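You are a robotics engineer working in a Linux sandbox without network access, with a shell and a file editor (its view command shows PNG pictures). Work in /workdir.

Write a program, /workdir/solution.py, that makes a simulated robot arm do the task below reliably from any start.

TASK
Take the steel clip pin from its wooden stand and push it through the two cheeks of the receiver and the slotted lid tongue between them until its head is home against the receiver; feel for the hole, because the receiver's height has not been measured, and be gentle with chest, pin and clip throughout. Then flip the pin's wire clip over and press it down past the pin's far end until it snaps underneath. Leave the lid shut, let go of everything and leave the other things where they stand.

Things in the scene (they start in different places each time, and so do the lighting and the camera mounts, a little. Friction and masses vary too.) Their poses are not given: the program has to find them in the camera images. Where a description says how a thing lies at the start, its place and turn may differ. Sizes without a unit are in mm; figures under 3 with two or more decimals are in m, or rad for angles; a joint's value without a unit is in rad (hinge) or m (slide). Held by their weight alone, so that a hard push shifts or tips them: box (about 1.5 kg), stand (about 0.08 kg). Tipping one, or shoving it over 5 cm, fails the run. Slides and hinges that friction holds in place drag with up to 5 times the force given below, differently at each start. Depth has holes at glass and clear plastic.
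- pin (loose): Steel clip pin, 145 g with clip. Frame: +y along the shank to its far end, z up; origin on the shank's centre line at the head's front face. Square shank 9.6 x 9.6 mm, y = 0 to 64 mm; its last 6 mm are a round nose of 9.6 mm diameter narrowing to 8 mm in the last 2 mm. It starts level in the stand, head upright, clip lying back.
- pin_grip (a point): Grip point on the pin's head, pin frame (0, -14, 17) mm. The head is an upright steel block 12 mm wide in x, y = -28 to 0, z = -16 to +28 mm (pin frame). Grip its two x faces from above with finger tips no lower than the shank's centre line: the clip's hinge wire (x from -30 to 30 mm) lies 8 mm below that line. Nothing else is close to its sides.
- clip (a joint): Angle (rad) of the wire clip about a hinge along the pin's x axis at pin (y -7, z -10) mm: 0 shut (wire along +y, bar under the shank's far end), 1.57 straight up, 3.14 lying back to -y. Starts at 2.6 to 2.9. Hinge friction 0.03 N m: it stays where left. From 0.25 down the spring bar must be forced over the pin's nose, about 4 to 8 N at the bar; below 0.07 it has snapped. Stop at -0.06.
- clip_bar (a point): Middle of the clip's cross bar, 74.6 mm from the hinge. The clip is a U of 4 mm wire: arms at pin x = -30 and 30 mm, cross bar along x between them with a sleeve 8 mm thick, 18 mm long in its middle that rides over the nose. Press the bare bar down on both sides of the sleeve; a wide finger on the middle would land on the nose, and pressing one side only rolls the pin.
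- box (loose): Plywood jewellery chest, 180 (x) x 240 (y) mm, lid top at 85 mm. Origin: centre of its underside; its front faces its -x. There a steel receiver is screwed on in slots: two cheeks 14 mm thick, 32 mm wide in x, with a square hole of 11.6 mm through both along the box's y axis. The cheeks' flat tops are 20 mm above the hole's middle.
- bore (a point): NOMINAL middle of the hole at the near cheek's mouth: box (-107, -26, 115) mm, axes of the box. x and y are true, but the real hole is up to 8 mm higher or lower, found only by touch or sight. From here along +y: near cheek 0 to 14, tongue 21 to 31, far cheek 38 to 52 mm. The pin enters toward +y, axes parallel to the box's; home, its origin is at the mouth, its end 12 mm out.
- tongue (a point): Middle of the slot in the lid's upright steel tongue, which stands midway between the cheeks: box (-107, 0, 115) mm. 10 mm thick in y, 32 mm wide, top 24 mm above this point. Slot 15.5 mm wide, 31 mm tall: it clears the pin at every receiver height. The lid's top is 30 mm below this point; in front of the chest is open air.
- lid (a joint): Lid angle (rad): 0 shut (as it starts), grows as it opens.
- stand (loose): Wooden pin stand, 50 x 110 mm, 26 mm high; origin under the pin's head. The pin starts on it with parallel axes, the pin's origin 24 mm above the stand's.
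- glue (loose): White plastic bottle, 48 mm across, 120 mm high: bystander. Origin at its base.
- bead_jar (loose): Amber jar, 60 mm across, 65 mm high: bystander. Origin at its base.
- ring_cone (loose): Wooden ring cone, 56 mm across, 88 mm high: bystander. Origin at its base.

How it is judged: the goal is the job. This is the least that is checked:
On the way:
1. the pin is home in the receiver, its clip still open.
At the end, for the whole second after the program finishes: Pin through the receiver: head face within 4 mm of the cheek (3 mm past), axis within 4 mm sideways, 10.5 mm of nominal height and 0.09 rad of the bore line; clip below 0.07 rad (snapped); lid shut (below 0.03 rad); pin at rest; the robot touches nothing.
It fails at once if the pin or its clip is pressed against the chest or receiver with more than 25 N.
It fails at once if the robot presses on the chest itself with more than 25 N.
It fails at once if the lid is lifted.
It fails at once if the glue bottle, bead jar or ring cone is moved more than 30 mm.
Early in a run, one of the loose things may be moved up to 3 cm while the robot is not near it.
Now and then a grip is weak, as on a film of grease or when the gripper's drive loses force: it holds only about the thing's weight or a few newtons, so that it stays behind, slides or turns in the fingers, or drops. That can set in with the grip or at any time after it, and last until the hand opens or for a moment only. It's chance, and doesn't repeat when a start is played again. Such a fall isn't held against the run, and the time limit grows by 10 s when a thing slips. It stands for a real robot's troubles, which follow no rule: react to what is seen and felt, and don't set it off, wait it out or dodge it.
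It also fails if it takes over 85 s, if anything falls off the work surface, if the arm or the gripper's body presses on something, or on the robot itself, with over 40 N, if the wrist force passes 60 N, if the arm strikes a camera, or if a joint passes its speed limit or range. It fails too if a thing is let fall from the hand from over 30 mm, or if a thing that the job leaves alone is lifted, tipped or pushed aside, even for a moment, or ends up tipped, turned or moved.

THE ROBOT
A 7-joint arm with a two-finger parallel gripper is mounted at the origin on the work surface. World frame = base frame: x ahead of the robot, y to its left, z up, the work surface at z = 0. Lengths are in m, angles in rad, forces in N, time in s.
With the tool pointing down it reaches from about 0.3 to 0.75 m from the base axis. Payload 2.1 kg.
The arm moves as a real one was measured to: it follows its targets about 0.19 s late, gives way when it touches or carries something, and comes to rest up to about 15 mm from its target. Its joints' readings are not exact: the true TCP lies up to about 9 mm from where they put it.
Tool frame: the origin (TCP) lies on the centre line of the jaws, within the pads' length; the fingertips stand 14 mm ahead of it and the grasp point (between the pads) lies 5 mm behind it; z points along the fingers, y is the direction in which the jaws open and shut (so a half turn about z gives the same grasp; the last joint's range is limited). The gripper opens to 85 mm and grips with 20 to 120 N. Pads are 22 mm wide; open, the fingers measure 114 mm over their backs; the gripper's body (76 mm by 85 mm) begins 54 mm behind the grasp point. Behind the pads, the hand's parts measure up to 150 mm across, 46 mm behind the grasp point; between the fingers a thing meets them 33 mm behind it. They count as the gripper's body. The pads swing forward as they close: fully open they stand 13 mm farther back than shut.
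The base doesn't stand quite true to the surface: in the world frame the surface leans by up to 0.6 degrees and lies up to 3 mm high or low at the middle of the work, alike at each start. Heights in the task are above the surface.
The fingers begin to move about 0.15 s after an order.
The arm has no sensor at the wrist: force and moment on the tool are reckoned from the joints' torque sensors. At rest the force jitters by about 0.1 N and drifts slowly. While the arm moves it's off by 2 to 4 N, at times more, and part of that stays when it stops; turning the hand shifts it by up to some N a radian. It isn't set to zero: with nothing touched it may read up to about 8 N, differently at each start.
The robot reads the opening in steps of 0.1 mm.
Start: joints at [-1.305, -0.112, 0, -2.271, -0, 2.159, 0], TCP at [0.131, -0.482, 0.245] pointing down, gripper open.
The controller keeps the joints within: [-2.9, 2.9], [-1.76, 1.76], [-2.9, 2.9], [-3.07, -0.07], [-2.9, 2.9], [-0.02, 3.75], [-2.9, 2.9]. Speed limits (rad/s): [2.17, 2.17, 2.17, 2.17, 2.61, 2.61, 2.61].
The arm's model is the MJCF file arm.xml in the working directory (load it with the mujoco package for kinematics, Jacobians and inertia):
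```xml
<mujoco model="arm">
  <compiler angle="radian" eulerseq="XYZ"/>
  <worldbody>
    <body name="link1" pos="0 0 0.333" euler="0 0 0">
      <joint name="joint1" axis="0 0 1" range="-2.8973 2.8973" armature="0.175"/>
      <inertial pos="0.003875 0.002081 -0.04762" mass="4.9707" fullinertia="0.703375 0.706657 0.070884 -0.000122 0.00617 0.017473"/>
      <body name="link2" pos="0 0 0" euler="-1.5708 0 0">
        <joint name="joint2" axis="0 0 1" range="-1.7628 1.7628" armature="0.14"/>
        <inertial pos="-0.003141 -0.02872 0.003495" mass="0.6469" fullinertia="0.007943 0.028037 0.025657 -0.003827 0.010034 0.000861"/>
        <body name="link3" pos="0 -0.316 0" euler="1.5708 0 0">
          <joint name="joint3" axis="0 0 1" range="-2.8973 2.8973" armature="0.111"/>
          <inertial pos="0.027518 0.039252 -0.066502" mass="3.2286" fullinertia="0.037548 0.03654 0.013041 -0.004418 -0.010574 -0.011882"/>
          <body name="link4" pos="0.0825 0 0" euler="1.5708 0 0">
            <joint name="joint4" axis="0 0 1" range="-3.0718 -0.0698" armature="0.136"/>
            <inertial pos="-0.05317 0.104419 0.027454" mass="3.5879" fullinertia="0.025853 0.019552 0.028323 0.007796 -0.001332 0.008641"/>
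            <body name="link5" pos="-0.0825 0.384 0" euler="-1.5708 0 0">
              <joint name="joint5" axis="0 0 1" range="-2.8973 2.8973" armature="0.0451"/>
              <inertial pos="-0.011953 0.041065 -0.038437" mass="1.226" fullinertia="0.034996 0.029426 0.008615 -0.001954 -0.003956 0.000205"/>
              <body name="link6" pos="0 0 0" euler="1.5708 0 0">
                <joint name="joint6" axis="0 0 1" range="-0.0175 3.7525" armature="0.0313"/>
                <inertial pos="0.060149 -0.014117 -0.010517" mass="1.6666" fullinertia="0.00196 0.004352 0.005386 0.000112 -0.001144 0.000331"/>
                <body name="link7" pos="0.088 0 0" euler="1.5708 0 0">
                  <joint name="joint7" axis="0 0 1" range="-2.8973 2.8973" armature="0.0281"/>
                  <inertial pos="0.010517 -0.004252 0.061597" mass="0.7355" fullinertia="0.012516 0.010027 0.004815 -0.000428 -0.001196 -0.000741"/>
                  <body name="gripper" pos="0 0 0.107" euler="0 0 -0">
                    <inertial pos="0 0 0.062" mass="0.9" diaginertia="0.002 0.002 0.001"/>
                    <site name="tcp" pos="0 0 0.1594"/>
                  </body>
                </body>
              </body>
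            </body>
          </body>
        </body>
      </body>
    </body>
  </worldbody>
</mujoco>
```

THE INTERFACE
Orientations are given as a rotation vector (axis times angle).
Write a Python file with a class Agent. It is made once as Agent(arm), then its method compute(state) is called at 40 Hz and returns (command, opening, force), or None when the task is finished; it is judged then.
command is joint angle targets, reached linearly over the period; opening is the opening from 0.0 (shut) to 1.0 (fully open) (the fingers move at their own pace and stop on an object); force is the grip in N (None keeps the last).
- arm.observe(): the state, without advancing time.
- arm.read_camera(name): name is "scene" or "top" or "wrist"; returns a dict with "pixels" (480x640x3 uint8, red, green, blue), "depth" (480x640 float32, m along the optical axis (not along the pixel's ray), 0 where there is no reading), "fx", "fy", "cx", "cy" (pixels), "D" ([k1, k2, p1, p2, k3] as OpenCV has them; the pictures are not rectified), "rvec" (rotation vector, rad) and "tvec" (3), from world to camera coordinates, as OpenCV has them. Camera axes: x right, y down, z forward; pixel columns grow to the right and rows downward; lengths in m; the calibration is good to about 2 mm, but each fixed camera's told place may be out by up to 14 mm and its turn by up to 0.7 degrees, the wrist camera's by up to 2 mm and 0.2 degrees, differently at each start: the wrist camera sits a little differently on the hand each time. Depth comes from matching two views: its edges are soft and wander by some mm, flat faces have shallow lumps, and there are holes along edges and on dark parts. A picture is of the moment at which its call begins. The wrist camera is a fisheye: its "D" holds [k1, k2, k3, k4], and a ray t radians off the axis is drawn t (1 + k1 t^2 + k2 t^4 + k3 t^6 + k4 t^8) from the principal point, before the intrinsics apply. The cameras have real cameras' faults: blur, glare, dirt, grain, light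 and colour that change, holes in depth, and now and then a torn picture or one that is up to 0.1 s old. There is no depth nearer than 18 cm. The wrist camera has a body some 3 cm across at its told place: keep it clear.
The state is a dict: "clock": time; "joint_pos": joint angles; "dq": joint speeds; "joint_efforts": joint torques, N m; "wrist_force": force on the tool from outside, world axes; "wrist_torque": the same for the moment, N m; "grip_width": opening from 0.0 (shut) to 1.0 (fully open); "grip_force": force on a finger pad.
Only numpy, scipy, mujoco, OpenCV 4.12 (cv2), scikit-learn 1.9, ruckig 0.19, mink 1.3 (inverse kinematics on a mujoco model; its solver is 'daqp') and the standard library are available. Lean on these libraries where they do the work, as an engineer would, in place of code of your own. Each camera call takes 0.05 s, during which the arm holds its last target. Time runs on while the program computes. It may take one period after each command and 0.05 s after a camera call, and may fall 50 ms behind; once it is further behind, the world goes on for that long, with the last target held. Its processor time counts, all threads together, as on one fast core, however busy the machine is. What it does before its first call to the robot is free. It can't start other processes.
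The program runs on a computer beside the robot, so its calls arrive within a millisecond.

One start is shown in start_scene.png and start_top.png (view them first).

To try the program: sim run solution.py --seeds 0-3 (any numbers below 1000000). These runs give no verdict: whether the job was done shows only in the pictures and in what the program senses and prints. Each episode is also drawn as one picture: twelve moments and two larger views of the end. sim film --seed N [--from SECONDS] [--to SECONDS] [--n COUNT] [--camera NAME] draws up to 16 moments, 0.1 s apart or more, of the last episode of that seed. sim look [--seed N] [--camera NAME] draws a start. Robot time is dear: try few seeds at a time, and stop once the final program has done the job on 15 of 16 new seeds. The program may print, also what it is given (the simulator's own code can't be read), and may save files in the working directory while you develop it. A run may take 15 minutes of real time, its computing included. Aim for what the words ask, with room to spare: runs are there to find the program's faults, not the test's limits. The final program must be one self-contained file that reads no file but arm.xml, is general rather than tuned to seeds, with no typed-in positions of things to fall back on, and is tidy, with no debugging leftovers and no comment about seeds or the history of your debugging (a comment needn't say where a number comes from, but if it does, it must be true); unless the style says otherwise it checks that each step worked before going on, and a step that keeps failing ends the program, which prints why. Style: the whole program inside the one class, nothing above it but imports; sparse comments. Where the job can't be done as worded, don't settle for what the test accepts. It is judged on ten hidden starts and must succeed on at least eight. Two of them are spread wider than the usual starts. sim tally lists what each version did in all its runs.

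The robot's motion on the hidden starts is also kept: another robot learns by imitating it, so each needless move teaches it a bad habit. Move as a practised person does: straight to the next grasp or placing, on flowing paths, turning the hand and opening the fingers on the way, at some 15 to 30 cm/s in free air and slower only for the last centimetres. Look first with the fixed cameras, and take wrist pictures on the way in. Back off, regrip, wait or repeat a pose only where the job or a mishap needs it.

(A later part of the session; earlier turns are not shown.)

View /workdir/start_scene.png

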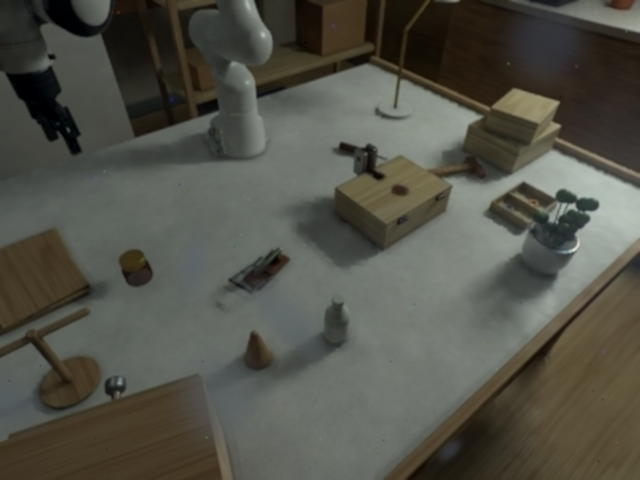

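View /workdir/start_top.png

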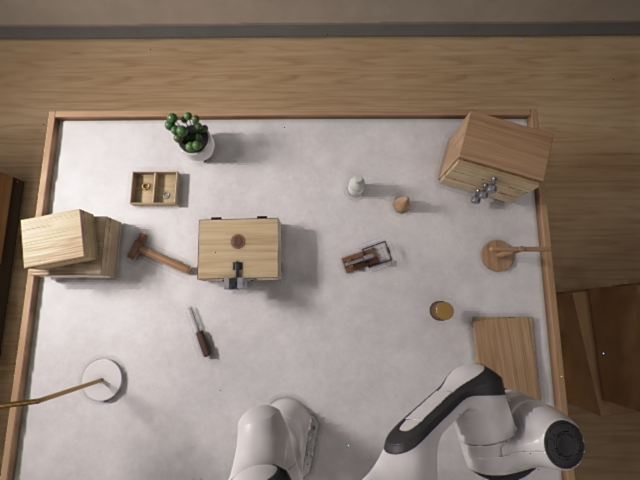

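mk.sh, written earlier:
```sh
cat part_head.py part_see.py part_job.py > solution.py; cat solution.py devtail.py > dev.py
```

```bash
cd /workdir && sh mk.sh; cat part_head.py part_see.py
```

```bash
cd /workdir && cat part_job.py; cat devtail.py; sim tally
```

```text
from collections import deque
from copy import copy
from types import SimpleNamespace

import cv2
import mujoco
import numpy as np
from scipy.spatial.transform import Rotation


class Agent:
    """Pins the chest shut and snaps the pin's clip over its end."""

    DT = 0.025
    CELL = 0.003
    STROKE = 0.085
    BENCH = (0.55, 0.0)
    BORE = np.array([-0.107, -0.026, 0.115])
    HINGE = np.array([0, -0.007, -0.010])
    GRASP = np.array([0, -0.015, 0.017])
    LENGTH = 0.064
    PIN_WEIGHT = 1.42
    # Kinds of edge: between two faces, a thin dark line, the dark rim of a wire.
    STEP, LINE, WIRE = 0, 1, 2
    # Tool axes in the pin's frame: fingers down, jaws along x, camera over the shank.
    DOWN = np.array([[0.0, -1, 0], [-1, 0, 0], [0, 0, -1]])
    # The arm's own impedance and friction, fitted to its logged motion.
    JOINT_K = np.diag([40.0, 30, 50, 25, 35, 25, 10])
    JOINT_D = np.diag([5.0, 7, 5.3, 5.3, 3.1, 2.1, 1.15])
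    FLANGE_K = np.diag([400.0] * 3 + [15.0] * 3)
    FLANGE_D = np.diag([37.0] * 3 + [2.0] * 3)
    FRICTION = np.array([0.75, 1.0, 0.57, 0.78, 0.7, 0.77, 0.35])
    SMOOTH = np.convolve(np.ones(11) / 11, np.ones(5) / 5)

    def __init__(self, arm):
        self.model = mujoco.MjModel.from_xml_path("arm.xml")
        self.data = mujoco.MjData(self.model)
        self.arm = arm
        self.rays = {}
        self.scatter = np.random.default_rng(0).normal(size=(3, 1000, 7))
        self.state = None
        self.forces = deque(maxlen=10)
        self.trim = np.zeros(7)
        self.gap = self.STROKE
        self.touching = False
        self.mount = self.land = self.pin = self.chest = self.held = self.grip = None
        self.seated, self.roll = None, 0.0
        self.tilt, self.floor = 0.005, 0.0
        self.wanted, self.chores, self.last_look = (), deque(), -1.0
        self.task = self.job()

    def compute(self, state):
        if self.state is None:
            self.state = state
            self.rest_at(state["joint_pos"])
            self.sent = deque([state["joint_pos"]] * 7, maxlen=7)
        before = self.state["clock"]
        if self.wanted:
            self.state = state
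            pic = self.picture("wrist")
            self.chores.extend((chore, pic) for chore in self.wanted)
            self.wanted, state = (), self.arm.observe()
        self.state = state
        self.ticks = int(np.clip(round((state["clock"] - before) / self.DT), 1, 4))
        self.p, self.R = self.kinematics(state["joint_pos"])[:2]
        self.forces.append(np.array(state["wrist_force"]))
        if self.chores:
            chore, pic = self.chores.popleft()
            chore(pic)
        try:
            next(self.task)
        except StopIteration:
            return None
        except RuntimeError as reason:
            print(f"Stopped: {reason}")
            return None
        return self.command(), self.gap / self.STROKE, 70.0

    # ---- geometry ----

    @staticmethod
    def turn(yaw):
        return cv2.Rodrigues(np.array([0, 0, float(yaw)]))[0]

    @staticmethod
    def pitch(angle):
        return cv2.Rodrigues(np.array([float(angle), 0, 0]))[0]

    @staticmethod
    def heading(R):
        return np.arctan2(R[1, 0], R[0, 0])

    @staticmethod
    def rotvec(R):
        return Rotation.from_matrix(R).as_rotvec()

    @staticmethod
    def placed(thing, p, R):
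        """A thing given in the frame (p, R), in that frame's parent."""
        T = np.eye(7)
        T[:3, :3] = T[3:6, 3:6] = R
        new = copy(thing)
        new.p, new.R, new.cov = p + R @ thing.p, R @ thing.R, T @ thing.cov @ T.T
        return new

    def bar(self, angle):
        return self.HINGE + 0.0746 * np.array([0, np.cos(angle), np.sin(angle)])

    @staticmethod
    def fingertip(gap):
        """How far the fingertips stand ahead of the TCP at this opening."""
        return 0.014 - 0.013 * (0.25 * gap / 0.085 + 0.75 * (gap / 0.085) ** 2)

    def hole(self):
        return self.chest.p + self.chest.R[:, 2] * self.chest.joint

    def pin_in_hole(self):
        """The pin's origin and axes in the frame of the hole's mouth."""
        pin = self.placed(self.held, self.p, self.R) if self.held else self.pin
        return (pin.p - self.hole()) @ self.chest.R, self.chest.R.T @ pin.R

    def holding_at(self, p, R):
        """Tool pose that puts the held pin at this pose."""
        tool = R @ self.held.R.T
        return p - tool @ self.held.p, tool

    def width(self):
        return self.state["grip_width"] * self.STROKE

    def force(self, samples=3):
        return np.mean(list(self.forces)[-samples:], 0)

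    # ---- the arm ----

    def kinematics(self, q):
        self.data.qpos[:] = q
        mujoco.mj_kinematics(self.model, self.data)
        mujoco.mj_comPos(self.model, self.data)
        J = np.zeros((6, 7))
        mujoco.mj_jacSite(self.model, self.data, J[:3], J[3:], 0)
        return self.data.site_xpos[0].copy(), self.data.site_xmat[0].reshape(3, 3).copy(), J

    @staticmethod
    def joint_step(J, move):
        """Damped least squares, with the elbow's swivel held still."""
        J = J * [1, 1, 0, 1, 1, 1, 1]
        return J.T @ np.linalg.solve(J @ J.T + 1e-5 * np.eye(6), move)

    def solve(self, p, R, q):
        q = q.copy()
        for _ in range(3):
            here, axes, J = self.kinematics(q)
            q += self.joint_step(J, np.r_[p - here, self.rotvec(R @ axes.T)])
        return np.clip(q, self.model.jnt_range[:, 0] + 0.06, self.model.jnt_range[:, 1] - 0.06)

    def rest_at(self, q):
        self.path = deque([np.array(q)] * len(self.SMOOTH), maxlen=len(self.SMOOTH))
        self.aim = self.kinematics(q)[:2]

    def command(self):
        """Joint targets that make the compliant, sticky, late arm follow the smoothed aim."""
        start, end = self.path[-1], self.solve(*self.aim, self.path[-1])
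        step = (end - start) / max(self.ticks, np.abs(end - start).max() / (1.6 * self.DT))
        for _ in range(self.ticks):
            self.path.append(self.path[-1] + step)
            self.sent.append(self.SMOOTH @ np.array(self.path))
        r, q = self.sent, self.state["joint_pos"]
        speed, accel = (r[-1] - r[-3]) / (2 * self.DT), (r[-1] - 2 * r[-2] + r[-3]) / self.DT ** 2
        error = 0.7 * r[-6] + 0.3 * r[-5] - q
        coming = error + 0.06 * ((r[-5] - r[-6]) / self.DT - self.state["dq"])
        J = self.kinematics(r[-2])[2]
        F, M = np.zeros((6, 7)), np.zeros((7, 7))
        mujoco.mj_jacBody(self.model, self.data, F[:3], F[3:], self.model.nbody - 1)
        mujoco.mj_makeM(self.model, self.data)
        mujoco.mj_fullM(self.model, self.data, M)
        K = self.JOINT_K + F.T @ self.FLANGE_K @ F
        D = self.JOINT_D + F.T @ self.FLANGE_D @ F
        if not self.touching:
            self.trim += 3 * self.DT * K @ np.clip(error, -0.004, 0.004)
            self.trim = np.clip(self.trim, -0.8 * self.FRICTION, 0.8 * self.FRICTION)
        torque = D @ speed + M @ np.clip(accel, -6, 6) + self.trim
        torque += 0.85 * self.FRICTION * np.clip(speed / 0.004 + coming / 0.002, -1, 1)
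        if self.held:
            torque += J[2] * self.PIN_WEIGHT
        lead = speed * self.DT if self.wanted else 0
        return r[-2] + lead + np.clip(coming, -0.03, 0.03) + np.linalg.solve(K, torque)

    def advance(self, p, R, speed):
        """One step of the aim towards a pose; returns the way left."""
        here, axes = self.aim
        swing = self.rotvec(R @ axes.T)
        joints = self.joint_step(self.kinematics(self.path[-1])[2], np.r_[p - here, swing])
        way = max(np.linalg.norm(p - here), np.abs(joints).max() * max(speed, 0.06) / 1.3)
        share = min(1.0, speed * self.DT * self.ticks / (way + 1e-9))
        self.aim = here + share * (p - here), cv2.Rodrigues(share * swing)[0] @ axes
        return way * (1 - share)

    def go(self, goal, speed, within=0.0, look=(), every=0.3, stop=None):
        """Head for a goal that may change on the way. False if it had to stop."""
        while True:
            left = self.advance(*goal(), speed)
            self.look(look, every)
            yield
            if stop and stop():
                return False
            if left <= within:
                return True

    def settle(self, goal, tolerance, patience, look=()):
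        until = self.state["clock"] + patience
        while np.linalg.norm(goal()[0] - self.p) > tolerance and self.state["clock"] < until:
            self.advance(*goal(), 0.04)
            self.look(look, 0.3)
            yield

    def halt(self):
        self.rest_at(self.state["joint_pos"])
        self.sent.extend([self.state["joint_pos"]] * 7)

    def look(self, chores, every):
        if chores and not self.chores and self.state["clock"] - self.last_look >= every:
            self.wanted, self.last_look = chores, self.state["clock"]

    def look_now(self, *chores, goal=None):
        asked = False
        while not asked or self.chores or self.wanted:
            if not (self.chores or self.wanted):
                self.look(chores, 0)
                asked = True
            if goal:
                self.advance(*goal(), 0.12)
            yield

    def fingers(self, gap):
        self.gap = gap
        start, widths = self.state["clock"], deque(maxlen=4)
        while self.state["clock"] < start + 1.5:
            yield
            widths.append(self.width())
            if self.state["clock"] > start + 0.3 and np.ptp(widths) < 0.00025:
                return

    # ---- pictures ----

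    def picture(self, name):
        return self.prepare(name, self.arm.read_camera(name), self.state)

    def prepare(self, name, pic, state):
        pic["gap"] = state["grip_width"] * self.STROKE
        pic["R"] = cv2.Rodrigues(np.asarray(pic["rvec"], float))[0]
        pic["eye"] = -pic["R"].T @ pic["tvec"]
        if name == "wrist":
            # A late picture comes with its own camera pose, so the hand's pose is taken from that.
            if self.mount is None:
                p, R = self.kinematics(state["joint_pos"])[:2]
                self.mount = pic["R"] @ (p - pic["eye"]), pic["R"] @ R
            pic["hand"] = pic["eye"] + self.mount[0] @ pic["R"], pic["R"].T @ self.mount[1]
        pic["step"] = step = 2 if name == "wrist" else 1
        if name not in self.rays:
            K = np.array([[pic["fx"], 0, pic["cx"]], [0, pic["fy"], pic["cy"]], [0, 0, 1]])
            uv = np.mgrid[:480:step, :640:step][::-1].reshape(2, -1).T.astype(float)[:, None].copy()
            undistort = cv2.fisheye.undistortPoints if name == "wrist" else cv2.undistortPoints
            xy = undistort(uv, K, np.asarray(pic["D"], float))[:, 0]
            self.rays[name] = np.c_[xy, np.ones(len(xy))].astype(np.float32)
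        pic["rays"] = self.rays[name]
        return pic

    @staticmethod
    def project(pic, points):
        c = (points - pic["eye"]) @ pic["R"].T
        r = np.hypot(c[..., 0], c[..., 1]) + 1e-12
        t = np.arctan2(r, c[..., 2])
        s = t * (1 + t * t * np.polyval(pic["D"][::-1], t * t)) / r
        return np.stack([pic["fx"] * s * c[..., 0] + pic["cx"], pic["fy"] * s * c[..., 1] + pic["cy"]], -1)

    @staticmethod
    def cloud(pic):
        if "cloud" not in pic:
            depth = pic["depth"][::pic["step"], ::pic["step"]].ravel()
            ok = (depth > 0) & (np.abs(pic["rays"][:, :2]).max(1) < 1.7)
            pic["cloud"] = (pic["rays"][ok] * depth[ok, None]) @ pic["R"].astype(np.float32) + pic["eye"].astype(np.float32)
        return pic["cloud"]

    def survey(self, pic, centre, reach):
        """Height map above the fitted work surface, around a place."""
        P = self.cloud(pic)
        corner = np.asarray(centre[:2]) - reach
        P = P[(np.abs(P[:, 0] - centre[0]) < reach) & (np.abs(P[:, 1] - centre[1]) < reach)]
        low = P[np.abs(P[:, 2]) < 0.04]
        if len(low) < 300:
            return None
        low = low[::len(low) // 2000 + 1].astype(float)
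        A = np.c_[low[:, :2], np.ones(len(low))]
        plane = np.array([0, 0, np.median(low[:, 2])])
        for band in (0.02, 0.01, 0.005, 0.003):
            near = np.abs(A @ plane - low[:, 2]) < band
            plane = np.linalg.lstsq(A[near], low[near, 2], rcond=None)[0]
        h = (P[:, 2] - P[:, :2] @ plane[:2] - plane[2]).astype(np.float32)
        n = int(2 * reach / self.CELL) + 2
        cells = np.rint((P[:, :2] - corner) / self.CELL).astype(int)
        H = np.full(n * n, -1, np.float32)
        np.maximum.at(H, cells[:, 0] * n + cells[:, 1], h)
        H = H.reshape(n, n)
        H = np.where(H > -1, H, cv2.dilate(H, np.ones((3, 3), np.uint8)))
        return SimpleNamespace(H=H, corner=corner, plane=plane)

    def match(self, land, template, centres, yaws, cap):
        """Best place and turn of a height template: (cost from 0 to 1, position, orientation)."""
        cells = ((centres - land.corner) / self.CELL).astype(np.float32)
        heights = template[:, 2].astype(np.float32)
        costs = []
        for yaw in yaws:
            off = (template[:, :2] @ self.turn(yaw)[:2, :2].T / self.CELL).astype(np.float32)
            h = cv2.remap(land.H, cells[:, 1:] + off[:, 1], cells[:, :1] + off[:, 0], cv2.INTER_NEAREST, borderValue=-1)
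            costs.append(np.where(h > -1, np.minimum(np.abs(h - heights) / np.float32(cap), 1), np.float32(0.45)).mean(1))
        costs = np.array(costs)
        i, j = np.unravel_index(costs.argmin(), costs.shape)
        cost = costs[i, j]
        weight = np.maximum(cost + 0.025 - costs, 0) * np.outer(np.abs(yaws - yaws[i]) < 0.3,
                                                                np.linalg.norm(centres - centres[j], axis=1) < 0.015)
        xy, yaw = weight.sum(0) @ centres / weight.sum(), weight.sum(1) @ yaws / weight.sum()
        tilt = Rotation.from_rotvec([land.plane[1], -land.plane[0], 0]).as_matrix()
        return cost, np.r_[xy, land.plane @ np.r_[xy, 1]], tilt @ self.turn(yaw)

    def grid(self, centre, reach):
        steps = np.arange(-reach, reach + 1e-6, self.CELL)
        return np.stack(np.meshgrid(steps, steps), -1).reshape(-1, 2) + centre[:2]

    def spot_chest(self, land, guess=None):
        rim = [(sx * (90 + d), y, h) for sx in (-1, 1) for y in (-105, -80, -55, 55, 80, 105)
               for d, h in ((-9, 85), (-3, 85), (4, 0), (12, 0))]
        rim += [(x, sy * (120 + d), h) for sy in (-1, 1) for x in (-75, -45, -15, 15, 45, 75)
                for d, h in ((-9, 85), (-3, 85), (4, 0), (12, 0))]
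        rim += [(x, y, 135) for x in (-115, -100) for y in (-19, 0, 19)]
        template = np.array(rim) / 1000
        if guess is None:
            lid = (np.abs(land.H - 0.085) < 0.014).astype(np.uint8)
            lid = cv2.morphologyEx(lid, cv2.MORPH_CLOSE, np.ones((5, 5), np.uint8))
            _, _, stats, middles = cv2.connectedComponentsWithStats(lid)
            miss = np.abs(stats[:, cv2.CC_STAT_AREA] * self.CELL ** 2 - 0.18 * 0.24)
            tries = [self.match(land, template, self.grid(middles[i][::-1] * self.CELL + land.corner, 0.012),
< truncated lines 342-423 >
...  for out in (x, -x):
            wires += [(self.HINGE + 8 * out, self.HINGE + 29 * out, 0.002, self.STEP),
                      (self.HINGE + inset + 30 * out, bar - inset + 30 * out, 0.002, self.WIRE),
                      (bar + 11 * out, bar + 27 * out, 0.002, self.WIRE)]
        for a, b, radius, kind in wires:
            side = np.cross(b - a, eye - a)
            side *= radius / np.linalg.norm(side)
            edges += [(a + side, b + side, 1, kind), (b - side, a - side, 1, kind)]
        return SimpleNamespace(edges=edges, blocks=[head, shank], tops=[(head, 0), (shank, 0)],
                               slope=lambda P: np.cross([1, 0, 0], P - self.HINGE))

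    def chest_shape(self, chest, eye):
        """The same for the chest, whose frame has its origin at the nominal bore."""
        rise = np.array([0, 0, chest.joint])
        cheeks = [np.array([[-16, y, -20], [16, y + 14, 20]]) / 1000 + rise for y in (0, 38)]
        tongue = np.array([[-16, 21, -20], [16, 31, 24]]) / 1000
        body = np.array([[17, -94, -115], [197, 146, -30]]) / 1000
        edges = [(a, b, moves, self.STEP) for block, moves in ((cheeks[0], 1), (cheeks[1], 1), (tongue, 0))
                 for a, b in self.block_edges(*block, eye) if max(a[2], b[2]) > 0]
        if eye[1] < -0.2 * eye[2]:
            hole = np.array([[-5.8, 0, -5.8], [5.8, 0, -5.8], [5.8, 0, 5.8], [-5.8, 0, 5.8]]) / 1000 + rise
            edges += [(hole[i - 1], hole[i], 1, self.STEP) for i in range(4)]
        rim = np.array([[17.5, -93.5, -30], [196.5, -93.5, -30], [196.5, 145.5, -30], [17.5, 145.5, -30]]) / 1000
        edges += [(rim[i - 1], rim[i], 0, self.LINE) for i in range(4)]
        lid = np.array([[[25, -88, -40], [190, -5, -30]], [[25, 57, -40], [190, 140, -30]]]) / 1000
        return SimpleNamespace(edges=edges, blocks=cheeks + [tongue, body],
                               tops=[(lid[0], 0), (lid[1], 0), (cheeks[0], 1), (cheeks[1], 1)],
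                               slope=lambda P: np.tile([0.0, 0, 1], (len(P), 1)))

    @staticmethod
    def hidden(points, eye, blocks):
        ray = points - eye + 1e-12
        end = 1 - 0.0015 / np.linalg.norm(ray, axis=1)
        t = (np.array(blocks)[:, :, None] - eye) / ray
        enter, leave = t.min(1).max(-1), t.max(1).min(-1)
        return ((enter < leave) & (enter < end) & (leave > 0)).any(0)

    def edge_samples(self, pic, thing, shape, covers):
        """Short visible pieces of the edges: pixels along each, its normal, and how that moves with the pose."""
        a, b, moves, kind = (np.array(column) for column in zip(*shape.edges))
        count = np.maximum(np.ceil(np.linalg.norm(b - a, axis=1) / np.where(kind == self.LINE, 0.016, 0.006)), 3).astype(int)
        edge = np.repeat(np.arange(len(a)), count)
        along = (np.concatenate([np.arange(n) for n in count]) + 0.5) / count[edge]
        P = a[edge] + (b - a)[edge] * along[:, None]
        half = ((b - a) / count[:, None] * 0.35)[edge] @ thing.R.T
        W = P @ thing.R.T + thing.p
        ok = np.ones(len(P), bool)
        for p, R, blocks in [(thing.p, thing.R, shape.blocks)] + covers:
            ok &= ~self.hidden((W - p) @ R, (pic["eye"] - p) @ R, blocks)
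        uv = self.project(pic, W[:, None] + np.linspace(-1, 1, 5)[:, None] * half[:, None])
        run = uv[:, -1] - uv[:, 0]
        length = np.linalg.norm(run, axis=1)
        ok &= (length > 1.2) & (np.abs(uv[:, 2] - [320, 240]) < [290, 232]).all(1)
        normal = run[:, ::-1] * [1, -1] / (length[:, None] + 1e-9)
        G = np.einsum("nij,nj->ni", self.project(pic, W[:, None] + 1e-5 * np.eye(3)) - uv[:, 2:3], normal) / 1e-5
        inner = moves[edge] * np.einsum("ni,ni->n", G, shape.slope(P) @ thing.R.T)
        J = np.c_[G, np.cross(W - thing.p, G), inner]
        return uv[ok], normal[ok], J[ok], kind[edge][ok]

    def profiles(self, pic, uv, normal, kind, reach):
        """Edge strength (0 to 1) across each piece, in half-pixel steps."""
        if "smooth" not in pic:
            pic["smooth"] = cv2.GaussianBlur(pic["pixels"].astype(np.float32), (3, 3), 0.55)
        steps = np.arange(-2 * reach - 4, 2 * reach + 5) / 2
        at = (uv[:, :, None] + normal[:, None, None] * steps[:, None]).astype(np.float32)
        colour = cv2.remap(pic["smooth"], at.reshape(-1, len(steps), 2), None, cv2.INTER_LINEAR)
        colour = colour.reshape(len(uv), 5, len(steps), 3).mean(1)
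        grey = colour.mean(-1)
        rate = colour[:, 5:-3] - colour[:, 3:-5]
        shade = rate.mean(-1, keepdims=True)
        jump = np.sqrt(shade[..., 0] ** 2 + 4 * ((rate - shade) ** 2).mean(-1))
        dip = np.maximum(np.minimum(grey[:, :-8], grey[:, 8:]) - grey[:, 4:-4], 0)
        rim = np.maximum(-shade[..., 0], 0)
        strength = np.choose(kind[:, None], (jump, dip, rim))
        return strength / (strength + 0.08 * np.median(grey) + 1)

    def depth_terms(self, pic, thing, shape):
        """Height errors of the flat tops, from depth: rows of (Jacobian, error, sigma)."""
        P = self.cloud(pic)
        P = (P[(np.abs(P[:, 0] - thing.p[0]) < 0.25) & (np.abs(P[:, 1] - thing.p[1]) < 0.2) & (P[:, 2] > thing.p[2] - 0.045)]
             - thing.p) @ thing.R
        rows = []
        for (lo, hi), moves in shape.tops:
            on = P[((P > [lo[0] + 0.0025, lo[1] + 0.0025, hi[2] - 0.012]) & (P < hi + [-0.0025, -0.0025, 0.012])).all(1)]
            parts = np.array_split(on[np.argsort(on[:, 0])], 3) if len(on) > 900 else [on]
            for part in parts:
                if len(part) >= 12:
                    up, arm = thing.R[:, 2], thing.R @ part.mean(0)
                    rows.append(np.r_[up, np.cross(arm, up), moves, np.median(part[:, 2]) - hi[2], 0.0008])
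        return np.array(rows).reshape(-1, 9)

    def fit(self, pic, prior, shape_of, covers):
        """Pose that best explains the picture, given a prior. Its cost is the share of edges not found."""
        info = np.linalg.inv(prior.cov)
        total, thing = np.zeros(7), prior
        depth = self.depth_terms(pic, prior, shape_of(prior, (pic["eye"] - prior.p) @ prior.R))
        A = depth[:, :7] / depth[:, 8:]
        base, pull = info + A.T @ A, A.T @ (depth[:, 7] / depth[:, 8])
        total = np.linalg.solve(base, pull)
        for stage, (reach, widths) in enumerate(((14, (1.8, 1.3)), (5, (1.3, 1.0, 0.8, 0.8)))):
            thing = self.shifted(prior, total)
            uv, normal, J, kind = self.edge_samples(pic, thing, shape_of(thing, (pic["eye"] - thing.p) @ thing.R), covers)
            if len(uv) < 15:
                return None
            S = self.profiles(pic, uv, normal, kind, reach)
            rows = np.arange(len(S))
            d = np.zeros(7)
            if stage == 0:
                spread = np.linalg.cholesky(np.linalg.inv(base))
                wide = cv2.GaussianBlur(S, (0, 1), 2.0)
                wide -= wide.mean(1, keepdims=True)
                best = np.zeros((1, 7))
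                for scale, noise in zip((1.0, 0.45, 0.2), self.scatter):
                    tries = (best[:, None] + scale * noise.reshape(len(best), -1, 7)).reshape(-1, 7)
                    at = np.rint(2 * (tries @ (J @ spread).T + reach)).astype(int).clip(0, 4 * reach)
                    score = wide[rows, at].sum(1) - 0.15 * (tries ** 2).sum(1)
                    best = tries[np.argsort(-score)[:10]]
                d = spread @ best[0]
            left, mid, right = S[:, :-2], S[:, 1:-1], S[:, 2:]
            peak = np.where((mid > left) & (mid >= right), mid, 0)
            place = np.arange(1, 4 * reach) / 2 - reach + 0.25 * (left - right) / np.minimum(left - 2 * mid + right, -1e-6)
            for width in widths:
                vote = peak ** 2 / (1 + ((place - (J @ d)[:, None]) / (1.5 * width)) ** 2) ** 2
                k = vote.argmax(1)
                weight = vote[rows, k] / 0.7 ** 2
                hessian = base + J.T @ (J * weight[:, None])
                d = np.linalg.solve(hessian, J.T @ (weight * place[rows, k]) + pull - base @ total)
            total = total + d
        thing = self.shifted(prior, total)
        thing.cov = np.linalg.inv(hessian)
        found = (peak[rows, k] > 0.3) & (np.abs(place[rows, k] - J @ d) < 1)
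        thing.cost, thing.support = 1 - found.mean(), found.sum() - (~found).sum()
        return thing

    def covers(self, pic, other, shape_of):
        """What can stand in the camera's way: the hand, and the other thing."""
        y, z = pic["gap"] / 2, self.fingertip(pic["gap"])
        side = np.array([[[-0.0115, y, z - 0.039], [0.0115, y + 0.008, z + 0.0005]],
                         [[-0.0115, y, z - 0.045], [0.0115, y + 0.015, z - 0.015]],
                         [[-0.015, y, z - 0.06], [0.015, y + 0.016, z - 0.039]],
                         [[-0.02, y, -0.09], [0.02, y + 0.018, z - 0.055]],
                         [[-0.014, y + 0.01, -0.09], [0.014, 0.07, z - 0.04]]])
        body = np.array([[-0.038, -0.045, -0.15], [0.038, 0.045, -0.091]])
        return [(*pic["hand"], [*side, *np.sort(side * [1, -1, 1], 1), body]),
                (other.p, other.R, shape_of(other, np.ones(3)).blocks)]

    def acquire(self, pic, thing, shape_of, covers, spread, joints):
        """Fit from a rough pose, starting over from each result and from several values of the joint."""
        best = None
        for joint in joints:
            start = best or thing
            seen = self.fit(pic, self.thing(start.p, thing.R, joint, spread), shape_of, covers)
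            if seen and (best is None or seen.cost < best.cost):
                best = seen
                if best.cost < 0.14:
                    break
        return best

    def track(self, pic, thing, shape_of, covers, spread, joints):
        """Update of a resting thing, which seems to drift as the arm moves because the joints have play."""
        seen = None
        if thing.seen_at is not None:
            travel = min(np.linalg.norm(pic["hand"][0] - thing.seen_from), 0.2)
            drift = travel * np.array([0.03, 0.03, 0.012, 0.03, 0.03, 0.06, 0.02]) + [4e-4, 4e-4, 1e-4, 5e-4, 5e-4, 2e-3, 0]
            seen = self.fit(pic, self.loosened(thing, drift), shape_of, covers)
            joints = joints[:1]
        if seen is None or seen.cost > 0.22:
            anew = self.acquire(pic, thing, shape_of, covers, spread, joints)
            # One poor picture, perhaps torn, is not enough to overturn a good estimate.
            if anew and (seen is None or anew.cost < seen.cost - 0.08 and (anew.cost < 0.16 or thing.cost > 0.22)):
                seen = anew
        if seen is None or seen.cost > 0.4:
            return thing
        seen.seen_from, seen.seen_at = pic["hand"][0], self.state["clock"]
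        return seen

    @staticmethod
    def fresh(thing, since):
        return thing.seen_at is not None and thing.seen_at >= since

    def see_pin(self, pic):
        if self.seated is not None:
            return self.see_seated(pic, [(self.pin.joint, self.seated, self.roll)], 0.03)
        self.pin = self.track(pic, self.pin, self.pin_shape, self.covers(pic, self.chest, self.chest_shape),
                              [0.003, 0.003, 0.002, self.tilt, self.tilt, 0.05, 0.1], self.pin.joint + np.array([0, 0.15, -0.15, 0.35]))

    def see_chest(self, pic):
        pin = self.placed(self.held, *pic["hand"]) if self.held else self.pin
        doubt, heights = (0.005, (0, 0.005, -0.005)) if self.seated is None else (0.0005, (self.chest.joint,))
        self.chest = self.track(pic, self.chest, self.chest_shape, self.covers(pic, pin, self.pin_shape),
                                [0.004, 0.004, 0.002, 0.005, 0.005, 0.03, doubt], heights)

    def find_pin(self, pic):
        land = self.survey(pic, self.pin.p, 0.2)
        self.pin = land and self.spot_pin(land, self.pin) or self.pin

    def find_chest(self, pic):
        land = self.survey(pic, self.chest.p + [0.06, -0.05, 0], 0.25)
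        self.chest = land and self.spot_chest(land, self.chest) or self.chest

    def see_held(self, pic):
        """Watch the pin between the fingers, where it can only slide and turn about the jaws' axis."""
        held, grip = self.held, self.grip
        if not held:
            return
        p, R = pic["hand"]
        swing = np.r_[np.cross([0, 1, 0], held.p), 0, 1, 0, 0]
        prior = self.thing(held.p, held.R, held.joint, [0.001, 2e-4, 0.002, 0.002, 0.001, 0.002, 0.02])
        prior.cov += np.outer(swing, swing) * 0.04 ** 2
        prior = self.placed(prior, p, R)
        seen = self.fit(pic, prior, self.pin_shape, self.covers(pic, self.chest, self.chest_shape))
        if seen is None:
            return
        grip.misses = grip.misses + 1 if seen.cost > max(0.33, grip.held.cost + 0.12) else 0
        if grip.misses:
            return
        marks = np.array([[0, -7, -10], [0, 0, 28], [0, -28, 28]]) / 1000
        was, now = (self.project(pic, marks @ pin.R.T + pin.p) for pin in (prior, seen))
        moved = np.abs(now - was)[:, 1].max()
        if moved > (1.5 if grip.suspect else 2.5):
            self.held, grip.slips, moved = self.placed(seen, -p @ R, R.T), grip.slips + 1, 0
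        grip.suspect = moved > 1.5

    def see_seated(self, pic, guesses, doubt):
        """The pin in the receiver, from guesses of its clip's angle, how far it stands out, and its roll."""
        covers = self.covers(pic, self.chest, self.chest_shape)
        best = None
        for angle, out, roll in guesses:
            # The heavy head sags as far as the hole's play allows.
            sag = np.interp(out + self.LENGTH, (0.012, 0.016, 0.038, 0.04, 0.064), (0.19, 0.14, 0.14, 0.05, 0.025))
            axes = self.pitch(sag) @ cv2.Rodrigues(np.array([0, float(roll), 0]))[0]
            prior = self.thing(np.array([0, out, out * sag - 0.0007]), axes, angle,
                               [0.0006 - 0.04 * out, 0.002, 0.0005 - 0.04 * out, 0.005 + 0.3 * sag, 0.04, 0.4 * sag, doubt])
            seen = self.fit(pic, self.placed(prior, self.hole(), self.chest.R), self.pin_shape, covers)
            if seen and seen.cost < 0.36 and (best is None or seen.support > best.support):
                best = seen
                if best.cost < 0.2:
                    break
        if best:
            self.pin, best.seen_at, best.seen_from = best, self.state["clock"], pic["hand"][0]
            at, axes = self.pin_in_hole()
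            self.seated, self.roll = min(at[1], 0), axes[0, 2]

    def see_clip(self, pic):
        self.see_seated(pic, [(self.pin.joint, self.seated, roll) for roll in (0, -0.15, 0.15)], 0.06)

    def see_anew(self, pic):
        guesses = [(self.pin.joint, self.seated, roll) for roll in (0, -0.15, 0.15)]
        guesses += [(self.pin.joint, self.seated - more, 0) for more in (0.005, 0.01, 0.016)]
        guesses += [(angle, self.seated, self.roll) for angle in (0.25, 0.55, 0.85, 1.15, 1.5, 1.85, 2.2, 2.6, 3.0)]
        self.see_seated(pic, guesses, 0.12)
```

```text
    # ---- the job ----

    def job(self):
        yield from self.first_look()
        yield from self.approach()
        seatings = closings = 0
        while not (self.is_home() and self.pin.joint < 0.04):
            if not self.is_home():
                seatings += 1
                if seatings > 5:
                    raise RuntimeError("the pin would not go home")
                yield from self.seat()
            else:
                closings += 1
                if closings > 4:
                    raise RuntimeError("the clip would not snap")
                yield from self.close_clip()

    def first_look(self):
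        self.picture("wrist")
        for _ in range(4):
            self.land = land = self.survey(self.picture("top"), self.BENCH, 0.52)
            self.chest, self.pin = land and self.spot_chest(land), land and self.spot_pin(land)
            self.state = self.arm.observe()
            yield
            if self.chest and self.pin:
                return
        raise RuntimeError("the top camera does not show both the chest and the pin")

    def seat(self):
        """Grasp the pin and push it home. Whatever happens, ends open-handed with the pin in sight."""
        inside = self.seated is not None
        if inside:
            yield from self.back_to_head()
        if not (yield from self.grasp()):
            yield from (self.inspect() if inside else self.search())
            return
        self.seated = None
        if inside or (yield from self.carry()):
            yield from self.insert()
        if self.depth_in() > 0.013:
            self.seated, self.roll = min(self.depth_in() - self.LENGTH, 0), 0.0
            yield from self.release()
            yield from self.leave_head()
            return
        if not self.dropped():
            yield from self.set_down()
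        yield from self.release()
        yield from self.search()

    def close_clip(self):
        if self.pin.joint < 1.0 or (yield from self.flip()):
            yield from self.snap()
        yield from self.inspect()

    def depth_in(self):
        """How far the pin's nose is past the mouth, if it is in line with the hole."""
        at, axes = self.pin_in_hole()
        nose = at + axes[:, 1] * self.LENGTH
        return nose[1] if np.hypot(nose[0], nose[2]) < 0.016 else -np.inf

    def is_home(self):
        return self.seated is not None and self.seated > -0.0025

    # ---- taking the pin ----

    def over_pin(self, height):
        return self.pin.p + self.pin.R @ (self.GRASP + [0, 0, height]), self.pin.R @ self.DOWN

    def approach(self):
        self.gap = 0.026
        yield from self.go(lambda: self.over_pin(0.145), 0.27)
        yield from self.go(lambda: self.over_pin(0.13), 0.15)
        for _ in range(3):
            yield from self.look_now(self.find_pin, self.see_pin, goal=lambda: self.over_pin(0.11))
            if self.pin.seen_at is not None:
                break
        if not (yield from self.descend()):
            yield from self.search()
        self.floor = self.pin.p[2] - 0.024

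    def descend(self):
        """Come down to just above the head, unless the pin is lost from sight."""
        start = self.state["clock"]
        if self.pin.seen_at is not None:
            yield from self.go(lambda: self.over_pin(0.04), 0.16, look=(self.see_pin,), every=0.2)
            if not self.fresh(self.pin, start):
                yield from self.look_now(self.see_pin)
        return self.fresh(self.pin, start)

    def grasp(self):
        rest = self.force(8)
        watch = (self.see_pin,) if self.seated is None else (self.see_chest, self.see_pin)
        if not (yield from self.go(lambda: self.over_pin(0), 0.06, look=watch, every=0.25,
                                   stop=lambda: self.force()[2] - rest[2] > 8)):
            self.halt()
            return False
        yield from self.settle(lambda: self.over_pin(0), 0.001, 1.0)
        rest = self.force(4) - [0, 0, self.PIN_WEIGHT]
        self.touching = True
        yield from self.fingers(0)
        if abs(self.width() - 0.012) > 0.003:
            yield from self.fingers(0.026)
            return False
        self.pin = self.loosened(self.pin, [0.001, 0.001, 0, 0, 0.004, 0.015, 0])
        yield from self.look_now(*watch)
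        self.held = self.placed(self.pin, -self.p @ self.R, self.R.T)
        self.grip = SimpleNamespace(held=self.held, hand=self.aim, rest=rest, misses=0, slips=0, suspect=False)
        return True

    def dropped(self):
        return self.width() < 0.007

    def slipped(self):
        """A small slip is allowed for; one that is large or keeps on calls for a new grip."""
        grip, now = self.grip, self.held
        slide = np.linalg.norm(now.p - grip.held.p + (now.R - grip.held.R) @ self.GRASP)
        swing = np.linalg.norm(self.rotvec(now.R @ grip.held.R.T))
        return self.dropped() or grip.misses > 1 or grip.slips > 2 or slide > 0.006 or swing > 0.12

    def before_hole(self, distance, height=0.0):
        return self.holding_at(self.hole() + self.chest.R @ [0, -self.LENGTH - distance, height], self.chest.R)

    def carry(self):
        """Lift the pin and bring its nose before the hole. False if it slips."""
        p, R = self.aim
        self.touching = False
        both = (self.see_chest, self.see_held)
        top = max(0.155, p[2] + 0.04)
        for goal, speed, every in ((lambda: (p + [0, 0, 0.02], R), 0.08, 0.2),
                                   (lambda: (np.r_[p[:2], top], R), 0.18, 0.2),
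                                   (lambda: self.before_hole(0.085, 0.055), 0.22, 0.3),
                                   (lambda: self.before_hole(0.062, 0.045), 0.13, 1.0)):
            if not (yield from self.go(goal, speed, look=(self.see_held,), every=every, stop=self.slipped)):
                return False
        for _ in range(3):
            start = self.state["clock"]
            yield from self.look_now(self.find_chest, *both, goal=lambda: self.before_hole(0.05, 0.03))
            if self.fresh(self.chest, start):
                start = self.state["clock"]
                for goal, speed in ((lambda: self.before_hole(0.025, 0.002), 0.12), (lambda: self.before_hole(0.008), 0.035)):
                    if not (yield from self.go(goal, speed, look=both, every=0.22, stop=self.slipped)):
                        return False
                if self.fresh(self.chest, start):
                    return True
            yield from self.go(lambda: self.before_hole(0.06, 0.07), 0.12)
            yield from self.settle(lambda: self.before_hole(0.06, 0.07), 0.004, 0.5)
        yield from self.set_down()
        yield from self.release()
        raise RuntimeError("the wrist camera does not show the receiver")

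    # ---- pushing it home ----

    def in_hole(self, depth, shift, slope):
        """Tool pose for the nose at a depth, the shank crossing the mouth at a shift (x, z) with a slope."""
        axes = cv2.Rodrigues(np.array([slope[1], 0, -slope[0]]))[0]
        origin = np.array([shift[0], 0, shift[1]]) + axes[:, 1] * (depth - self.LENGTH)
        return self.holding_at(self.hole() + self.chest.R @ origin, self.chest.R @ axes)

    def insert(self):
        """Push lightly along the bore, yielding sideways, until the head is felt on the cheek."""
        shift, slope = np.zeros(2), np.zeros(2)
        depth, rest = -0.008, self.force(8)
        if self.touching:
            depth, rest = self.depth_in(), self.grip.rest
            yield from self.go(lambda: self.in_hole(depth, shift, slope), 0.02)
        for _ in range(4):
            while depth < self.LENGTH + 0.008:
                reached = self.depth_in()
                if self.slipped():
                    self.halt()
                    return
                self.touching = reached > -0.003
                if not self.touching:
                    rest = self.force(8)
                felt = (self.force(2) - rest) @ self.chest.R
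                if self.touching and felt[1] < (-3.0 if reached < 0.005 else -4.0):
                    break
                step = self.DT * self.ticks
                speed = np.interp(depth, (0.004, 0.008, 0.033, 0.036, 0.041, 0.044, 0.058, 0.061),
                                  (0.015, 0.035, 0.035, 0.022, 0.022, 0.035, 0.035, 0.014))
                depth += step * speed * np.interp(np.linalg.norm(felt[::2]), (3, 6), (1, 0.2))
                if reached > 0.003:
                    shift += step * 0.002 * (felt - np.clip(felt, -1.2, 1.2))[::2]
                self.aim = self.in_hole(depth, shift, slope)
                self.look((self.see_chest, self.see_held), 0.4)
                yield
            self.halt()
            if self.depth_in() > self.LENGTH - 0.0025 or not (yield from self.feel(shift, slope, rest)):
                return
            depth = self.depth_in() + 0.002

    def feel(self, shift, slope, rest):
        """Lean the nose on what blocks it and sweep until it slips in. Updates shift and slope."""
        blocked = self.depth_in()
        if not np.isfinite(blocked):
            return False
        inside = blocked > 0.008
        if inside:
            sweep = [(0, 2.5), (0, -2.5), (2.5, 0), (-2.5, 0), (2, 2), (-2, 2), (-2, -2), (2, -2)]
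        else:
            sweep = [(0, 4), (0, -7), (0, 11), (0, -11), (3, -5), (3, 6), (-3, 6), (-3, -6)]
        offset, press = np.zeros(2), 0.002
        for corner in np.array(sweep) / 1000:
            while np.any(offset != corner):
                step = self.DT * self.ticks
                way = np.linalg.norm(corner - offset)
                offset = corner if way < 0.008 * step else offset + (corner - offset) * 0.008 * step / way
                felt = (self.force() - rest) @ self.chest.R
                if felt[::2] @ (offset - corner) > 4 * way:
                    break
                press = np.clip(press + step * 0.002 * (2.8 + felt[1]), 0.001, 0.006)
                tilt, move = (offset / max(blocked, 0.03), 0) if inside else (0, offset)
                self.aim = self.in_hole(blocked + press, shift + move, slope + tilt)
                self.look((self.see_held,), 0.5)
                yield
                if self.slipped():
                    self.halt()
                    return False
                if self.depth_in() > blocked + 0.002:
                    at, axes = self.pin_in_hole()
                    shift[:] = (at - at[1] * axes[:, 1])[::2]
                    if inside:
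                        slope[:] = axes[::2, 1]
                    self.halt()
                    return True
        self.halt()
        return False

    def release(self):
        self.pin, self.held = self.placed(self.held, self.p, self.R), None
        self.pin.seen_at = None
        yield from self.fingers(0.03)
        self.touching = False

    def leave_head(self):
        """Rise off the head, looking at how the pin has come to rest."""
        p, R = self.aim
        rise = max(self.bar(self.pin.joint)[2] + 0.011, 0.03)
        yield from self.go(lambda: (p + [0, 0, rise], R), 0.12, look=(self.see_chest, self.see_pin), every=0.15)
        while self.chores or self.wanted:
            yield
        if self.pin.seen_at is None:
            yield from self.inspect()

    # ---- mishaps ----

    def free_place(self, R):
        """The nearest place on the bench with room for the pin and the hand."""
        land = self.land
        cells = np.indices(land.H.shape).reshape(2, -1).T * self.CELL + land.corner
        local = (cells - self.chest.p[:2]) @ self.chest.R[:2, :2] + self.BORE[:2]
        busy = (cv2.medianBlur(land.H, 5) > 0.011) | (np.abs(local) < [0.1, 0.13]).all(1).reshape(land.H.shape)
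        room = cv2.distanceTransform((~busy).astype(np.uint8), cv2.DIST_L2, 3) * self.CELL
        places = self.grid(self.p, 0.24)[::3]
        ok = np.abs(np.linalg.norm(places, axis=1) - 0.5) < 0.17
        for y, need in ((-0.065, 0.07), (0, 0.1), (0.075, 0.055)):
            i, j = np.clip((places + y * R[:2, 1] - land.corner) / self.CELL, 0, len(room) - 1).astype(int).T
            ok &= room[i, j] > need
        if not ok.any():
            raise RuntimeError("there is no room to put the slipping pin down")
        places = places[ok]
        return places[np.linalg.norm(places - self.p[:2], axis=1).argmin()]

    def set_down(self):
        """Put the pin back if it has only just been lifted, otherwise on the bench."""
        p, R = self.grip.hand
        if np.linalg.norm((self.p - p)[:2]) > 0.012 or self.depth_in() > -0.05:
            if self.depth_in() > -0.03:
                back, axes = self.p - self.chest.R[:, 1] * (self.depth_in() + 0.03), self.R
                yield from self.go(lambda: (back, axes), 0.05, stop=self.dropped)
            level = self.turn(self.heading(self.R @ self.DOWN))
            p, R = np.r_[self.free_place(level), self.floor + 0.016 + self.GRASP[2]], level @ self.DOWN
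            height = max(self.aim[0][2], self.floor + 0.15)
            self.touching = False
            yield from self.go(lambda: (np.r_[p[:2], height], R), 0.15, stop=self.dropped)
        above = min(self.aim[0][2] - p[2], 0.04)
        yield from self.go(lambda: (p + [0, 0, above], R), 0.15, stop=self.dropped)
        rest = self.force(10)

        def landed():
            return self.dropped() or self.force(2)[2] - rest[2] > 4.5

        self.touching = True
        if (yield from self.go(lambda: (p + [0, 0, 0.006], R), 0.045, stop=landed)):
            yield from self.go(lambda: (p - [0, 0, 0.008], R), 0.015, stop=landed)
        self.halt()

    def search(self):
        """Rise, find the pin wherever it lies, and come down over it."""
        self.gap, self.touching, self.seated = 0.026, False, None
        p, R = self.aim[0], self.turn(self.heading(self.R @ self.DOWN)) @ self.DOWN
        view = np.r_[p[:2], max(p[2] + 0.03, 0.17)]
        for attempt in range(4):
            yield from self.go(lambda: (view, R), 0.2)
            yield from self.settle(lambda: (view, R), 0.003, 0.6)
            if attempt < 3:
                land = self.survey(self.picture("wrist"), p, 0.25)
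            else:
                land = self.survey(self.picture("top"), self.BENCH, 0.52)
            seen = land and self.spot_pin(land, None, ((0, 16), (0, 24), (85, 16)))
            self.state = self.arm.observe()
            if seen and seen.cost < 0.3 and abs(np.arctan2(seen.p[1], seen.p[0]) + np.pi / 2 - self.heading(seen.R)) < 2.75:
                self.pin, self.tilt = seen, 0.005 if seen.cost < 0.12 else 0.06
                height = max(0.12, view[2] - 0.03 - seen.p[2])
                yield from self.go(lambda: self.over_pin(height), 0.2)
                for _ in range(2):
                    if self.pin.seen_at is None:
                        yield from self.look_now(self.see_pin, goal=lambda: self.over_pin(0.11))
                if (yield from self.descend()):
                    return
            view = np.r_[p[:2] + R[:2, 0] * 0.07 * (attempt + 1), 0.25]
        raise RuntimeError("the pin is not to be found upright and within the wrist's range")

    # ---- the clip ----

    def at_clip(self, point, lean=0.0):
        """Tool pose with the fingertips' leading edge at a point of the seated pin's frame."""
        tilt = self.pitch(lean)
        return (self.hole() + self.chest.R @ (point + tilt @ [0, -0.011, self.fingertip(self.gap)]),
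                self.chest.R @ tilt @ self.DOWN)

    def sleeve(self, angle):
        bar = self.bar(angle)
        return bar + [self.roll * max(bar[2], 0), 0, 0]

    @staticmethod
    def lean(angle):
        return np.interp(angle, (1.5, 2.9, 3.25), (0, 0.55, 0.85))

    def behind_bar(self, angle, clear=0.0):
        """The fingers' front sides against the sleeve, leaning back while it has to be lifted."""
        overlap = np.interp(angle, (0.8, 1.5, 2.4, 2.9), (0.007, 0.008, 0.011, 0.016))
        lean = self.lean(angle)
        return self.at_clip(self.sleeve(angle) + self.pitch(lean) @ [0, -0.004 - clear, -overlap], lean)

    def on_bar(self, angle, clear=0.0):
        """The fingertips on the bar, creeping forward so that their drag keeps the pin home."""
        ahead = np.interp(angle, (0.3, 0.8), (0.015, 0.006))
        return self.at_clip(self.sleeve(angle) + [0, ahead, 0.002 + clear])

    def rise_clear(self):
        """Bring the fingertips above the clip and the receiver, if they are not yet; returns that height."""
        high = max(self.bar(self.pin.joint)[2] + 0.015, 0.034 if self.pin.joint > 2 else 0.045)
        _, y, z = (self.aim[0] - self.hole()) @ self.chest.R + [0, 0.011, -self.fingertip(self.gap)]
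        if z < high - 0.006:
            yield from self.go(lambda: self.at_clip([0, y, high]), 0.12)
        return high

    def back_to_head(self):
        self.gap = 0.026
        high = yield from self.rise_clear()
        yield from self.go(lambda: self.at_clip([0, self.seated + self.GRASP[1] + 0.011, high]), 0.16,
                           look=(self.see_chest, self.see_pin))

    def flip(self):
        """Go behind the bar and sweep it over the top with the fingers' sides. True if it is seen there."""
        high = yield from self.rise_clear()
        bar, lean = self.bar(self.pin.joint), self.lean(self.pin.joint)
        yield from self.go(lambda: self.at_clip([0, bar[1] - 0.012, high + 0.003], 0.7 * lean), 0.16,
                           look=(self.see_chest, self.see_pin), every=0.4)
        # Nearly shut, the fingers can dip below the lid's level in front of the chest.
        self.gap = 0.003
        yield from self.go(lambda: self.at_clip([0, bar[1] - 0.026, bar[2] + 0.006], lean), 0.12,
                           look=(self.see_chest,), every=0.4)
        rest = self.force(8)

        def jammed():
            return np.linalg.norm(self.force(2) - rest) > 10

        angle = start = self.pin.joint + 0.07
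        yield from self.go(lambda: self.behind_bar(angle, 0.004), 0.08, stop=jammed)
        self.touching = True
        # The sweep ends with the fingertips still above the tongue.
        end = np.interp(self.chest.joint, (-0.008, -0.003), (0.87, 0.78))
        while angle > end - 0.04:
            if jammed():
                self.halt()
                self.pin.joint = min(angle + 0.3, self.pin.joint)
                return False
            if self.advance(*self.behind_bar(max(angle, end)), 0.2) < 0.002:
                angle -= self.DT * self.ticks * (0.6 if angle > start - 0.25 or angle < end + 0.07 else 1.2)
            self.look((self.see_chest,) if angle < 1.7 else (), 0.45)
            yield
        self.pin.joint, self.pin.seen_at = end + 0.02, None
        yield from self.go(lambda: self.behind_bar(end, 0.003), 0.04)
        self.touching = False
        yield from self.go(lambda: self.at_clip(self.sleeve(end) + [0, -0.007, 0.014]), 0.07)
        self.gap = 0.039
        for _ in range(3):
            yield from self.look_now(self.see_chest, self.see_clip, goal=lambda: self.on_bar(end, 0.012))
            if self.pin.seen_at is not None:
                return self.is_home() and self.pin.joint < 1.0
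        return False

    def snap(self):
        """Press the bar down on both sides of its sleeve, until it is under the nose."""
        self.gap = 0.039
        if np.linalg.norm(self.aim[0] - self.on_bar(self.pin.joint)[0]) > 0.02:
            high = yield from self.rise_clear()
            yield from self.go(lambda: self.on_bar(self.pin.joint, high - self.bar(self.pin.joint)[2]), 0.15)
        yield from self.go(lambda: self.on_bar(self.pin.joint, 0.01), 0.07)
        rest = self.force(8)
        yield from self.go(lambda: self.on_bar(self.pin.joint), 0.04)
        self.touching = True
        angle = self.pin.joint
        while angle > -0.25:
            angle -= self.DT * self.ticks * (0.8 if angle > 0.36 else 0.2)
            self.advance(*self.on_bar(angle), 0.1)
            self.look((self.see_chest,) if angle > 0.4 else (), 0.5)
            yield
            press = (self.force(2) - rest) @ self.chest.R[:, 2]
            left = (self.p - self.on_bar(-0.01)[0]) @ self.chest.R[:, 2]
            if left < 0 or press > (7 if left < 0.003 else 13):
                break
        self.halt()
        self.pin.joint = max(left / 0.0746 - 0.03, -0.03)

    def inspect(self):
        """Lift the hand clear and see how the pin and its clip stand."""
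        self.touching = False
        p, R = self.aim
        p = p + R @ [0, 0, -0.055]
        start = self.state["clock"]
        for _ in range(2):
            yield from self.go(lambda: (p, R), 0.15)
            yield from self.settle(lambda: (p, R), 0.004, 0.6)
            for _ in range(2):
                yield from self.look_now(self.see_chest, self.see_anew)
                if self.fresh(self.pin, start):
                    return
            p, R = self.at_clip([0, 0.0, 0.1])
            yield from self.go(lambda: (np.r_[self.aim[0][:2], p[2]], R), 0.15)
        yield from self.search()

import pickle,time,sys
Base=Agent
class Agent(Base):
    def __init__(s,arm):
        super().__init__(arm);s.log=[];s.pics=[];s.ev=[];s.ph=None;np.set_printoptions(precision=1,suppress=True,linewidth=200)
    def picture(s,name):
        pic=super().picture(name);s.pics.append((name,{k:pic[k] for k in('pixels','depth','fx','fy','cx','cy','D','rvec','tvec')},s.state));pic['n']=len(s.pics)-1;return pic
    def fit(s,pic,prior,shape_of,covers):
        r=super().fit(pic,prior,shape_of,covers);s.ev.append((pic['n'],shape_of.__name__,prior,covers,copy(r),s.held,s.ph));return r
    def phase(s):
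        g=s.task;n=[]
        while g is not None: n.append(g.gi_code.co_name);g=g.gi_yieldfrom
        return '/'.join(x for x in n[1:] if x not in('go','settle','look_now','fingers'))
    def compute(s,st):
        t=time.process_time()
        try: r=super().compute(st)
        except Exception:
            import traceback;traceback.print_exc(file=sys.stdout);r=None
        ph=s.phase()
        if ph!=s.ph: s.ph=ph;s.phs=getattr(s,'phs','')+f" {ph}@{st['clock']:.1f}"
        rel=s.pin_in_hole() if s.chest and s.pin else (np.zeros(3),np.eye(3))
        s.log.append(dict(st=s.state,cmd=r and r[0],ref=.7*s.sent[-6]+.3*s.sent[-5],ph=ph,rel=rel,cpu=time.process_time()-t,held=s.held,chest=s.chest,pin=copy(s.pin),grip=copy(s.grip)))
        if r is None:
            n=f'd/r_{time.time_ns()%10**11}.pkl';pickle.dump((s.log,len(s.pics),s.ev),open(n,'wb'));[pickle.dump(s.pics[i:i+20],open(n.replace('r_','p_')+str(i),'wb')) for i in range(0,len(s.pics),20)];print(n,s.phs)
            if s.pin and s.chest: print('end: pin',rel[0]*1e3,s.rotvec(rel[1])*1e3,'clip %.3f cost %.2f dz %.1f'%(s.pin.joint,s.pin.cost,s.chest.joint*1e3),'| at home',[l['rel'][0]*1e3 for l in s.log if 'insert' in l['ph']][-1:],'slips',max(l['grip'].slips for l in s.log if l['grip']),'misses',max(l['grip'].misses for l in s.log if l['grip']),'mingrip %.0f'%min(l['st']['grip_force'] for l in s.log if l['held']),'worst cost',{k:round(float(np.percentile([e[4].cost for e in s.ev if e[1]==k and e[4]],90)),2) for k in('pin_shape','chest_shape')})
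        return r
versions 1-1: 16 runs
version 2, explore.py: 1 runs, on seeds 3; peak wrist force 2 N, highest fall 0 mm, largest shift of a thing to be left alone 0 mm
version 3, dev.py: 1 runs, on seeds 3; peak wrist force 7 N, highest fall 0 mm, largest shift of a thing to be left alone 0 mm
version 4, dev.py: 6 runs, on seeds 0-2,4-6; peak wrist force 19 N, highest fall 0 mm, largest shift of a thing to be left alone 1 mm
version 5, dev.py: 4 runs, on seeds 6-9; peak wrist force 8 N, highest fall 0 mm, largest shift of a thing to be left alone 0 mm
version 6, f_drop.py: 1 runs, on seeds 10; peak wrist force 13 N, highest fall 105 mm, largest shift of a thing to be left alone 0 mm
version 7, f_stay.py: 1 runs, on seeds 11; peak wrist force 6 N, highest fall 0 mm, largest shift of a thing to be left alone 0 mm
version 8, f_part.py: 1 runs, on seeds 12; peak wrist force 12 N, highest fall 3 mm, largest shift of a thing to be left alone 0 mm
version 9, f_drop.py: 2 runs, on seeds 10-11; peak wrist force 5 N, highest fall 105 mm, largest shift of a thing to be left alone 0 mm
version 10, f_part.py: 1 runs, on seeds 12; peak wrist force 7 N, highest fall 1 mm, largest shift of a thing to be left alone 0 mm
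version 11, f_mouth.py: 1 runs, on seeds 13; peak wrist force 12 N, highest fall 2 mm, largest shift of a thing to be left alone 0 mm
version 12, f_drop.py: 1 runs, on seeds 11; peak wrist force 5 N, highest fall 103 mm, largest shift of a thing to be left alone 0 mm
version 13, dev.py: 3 runs, on seeds 13-15; peak wrist force 6 N, highest fall 0 mm, largest shift of a thing to be left alone 1 mm
The program as it stands hasn't run.
```

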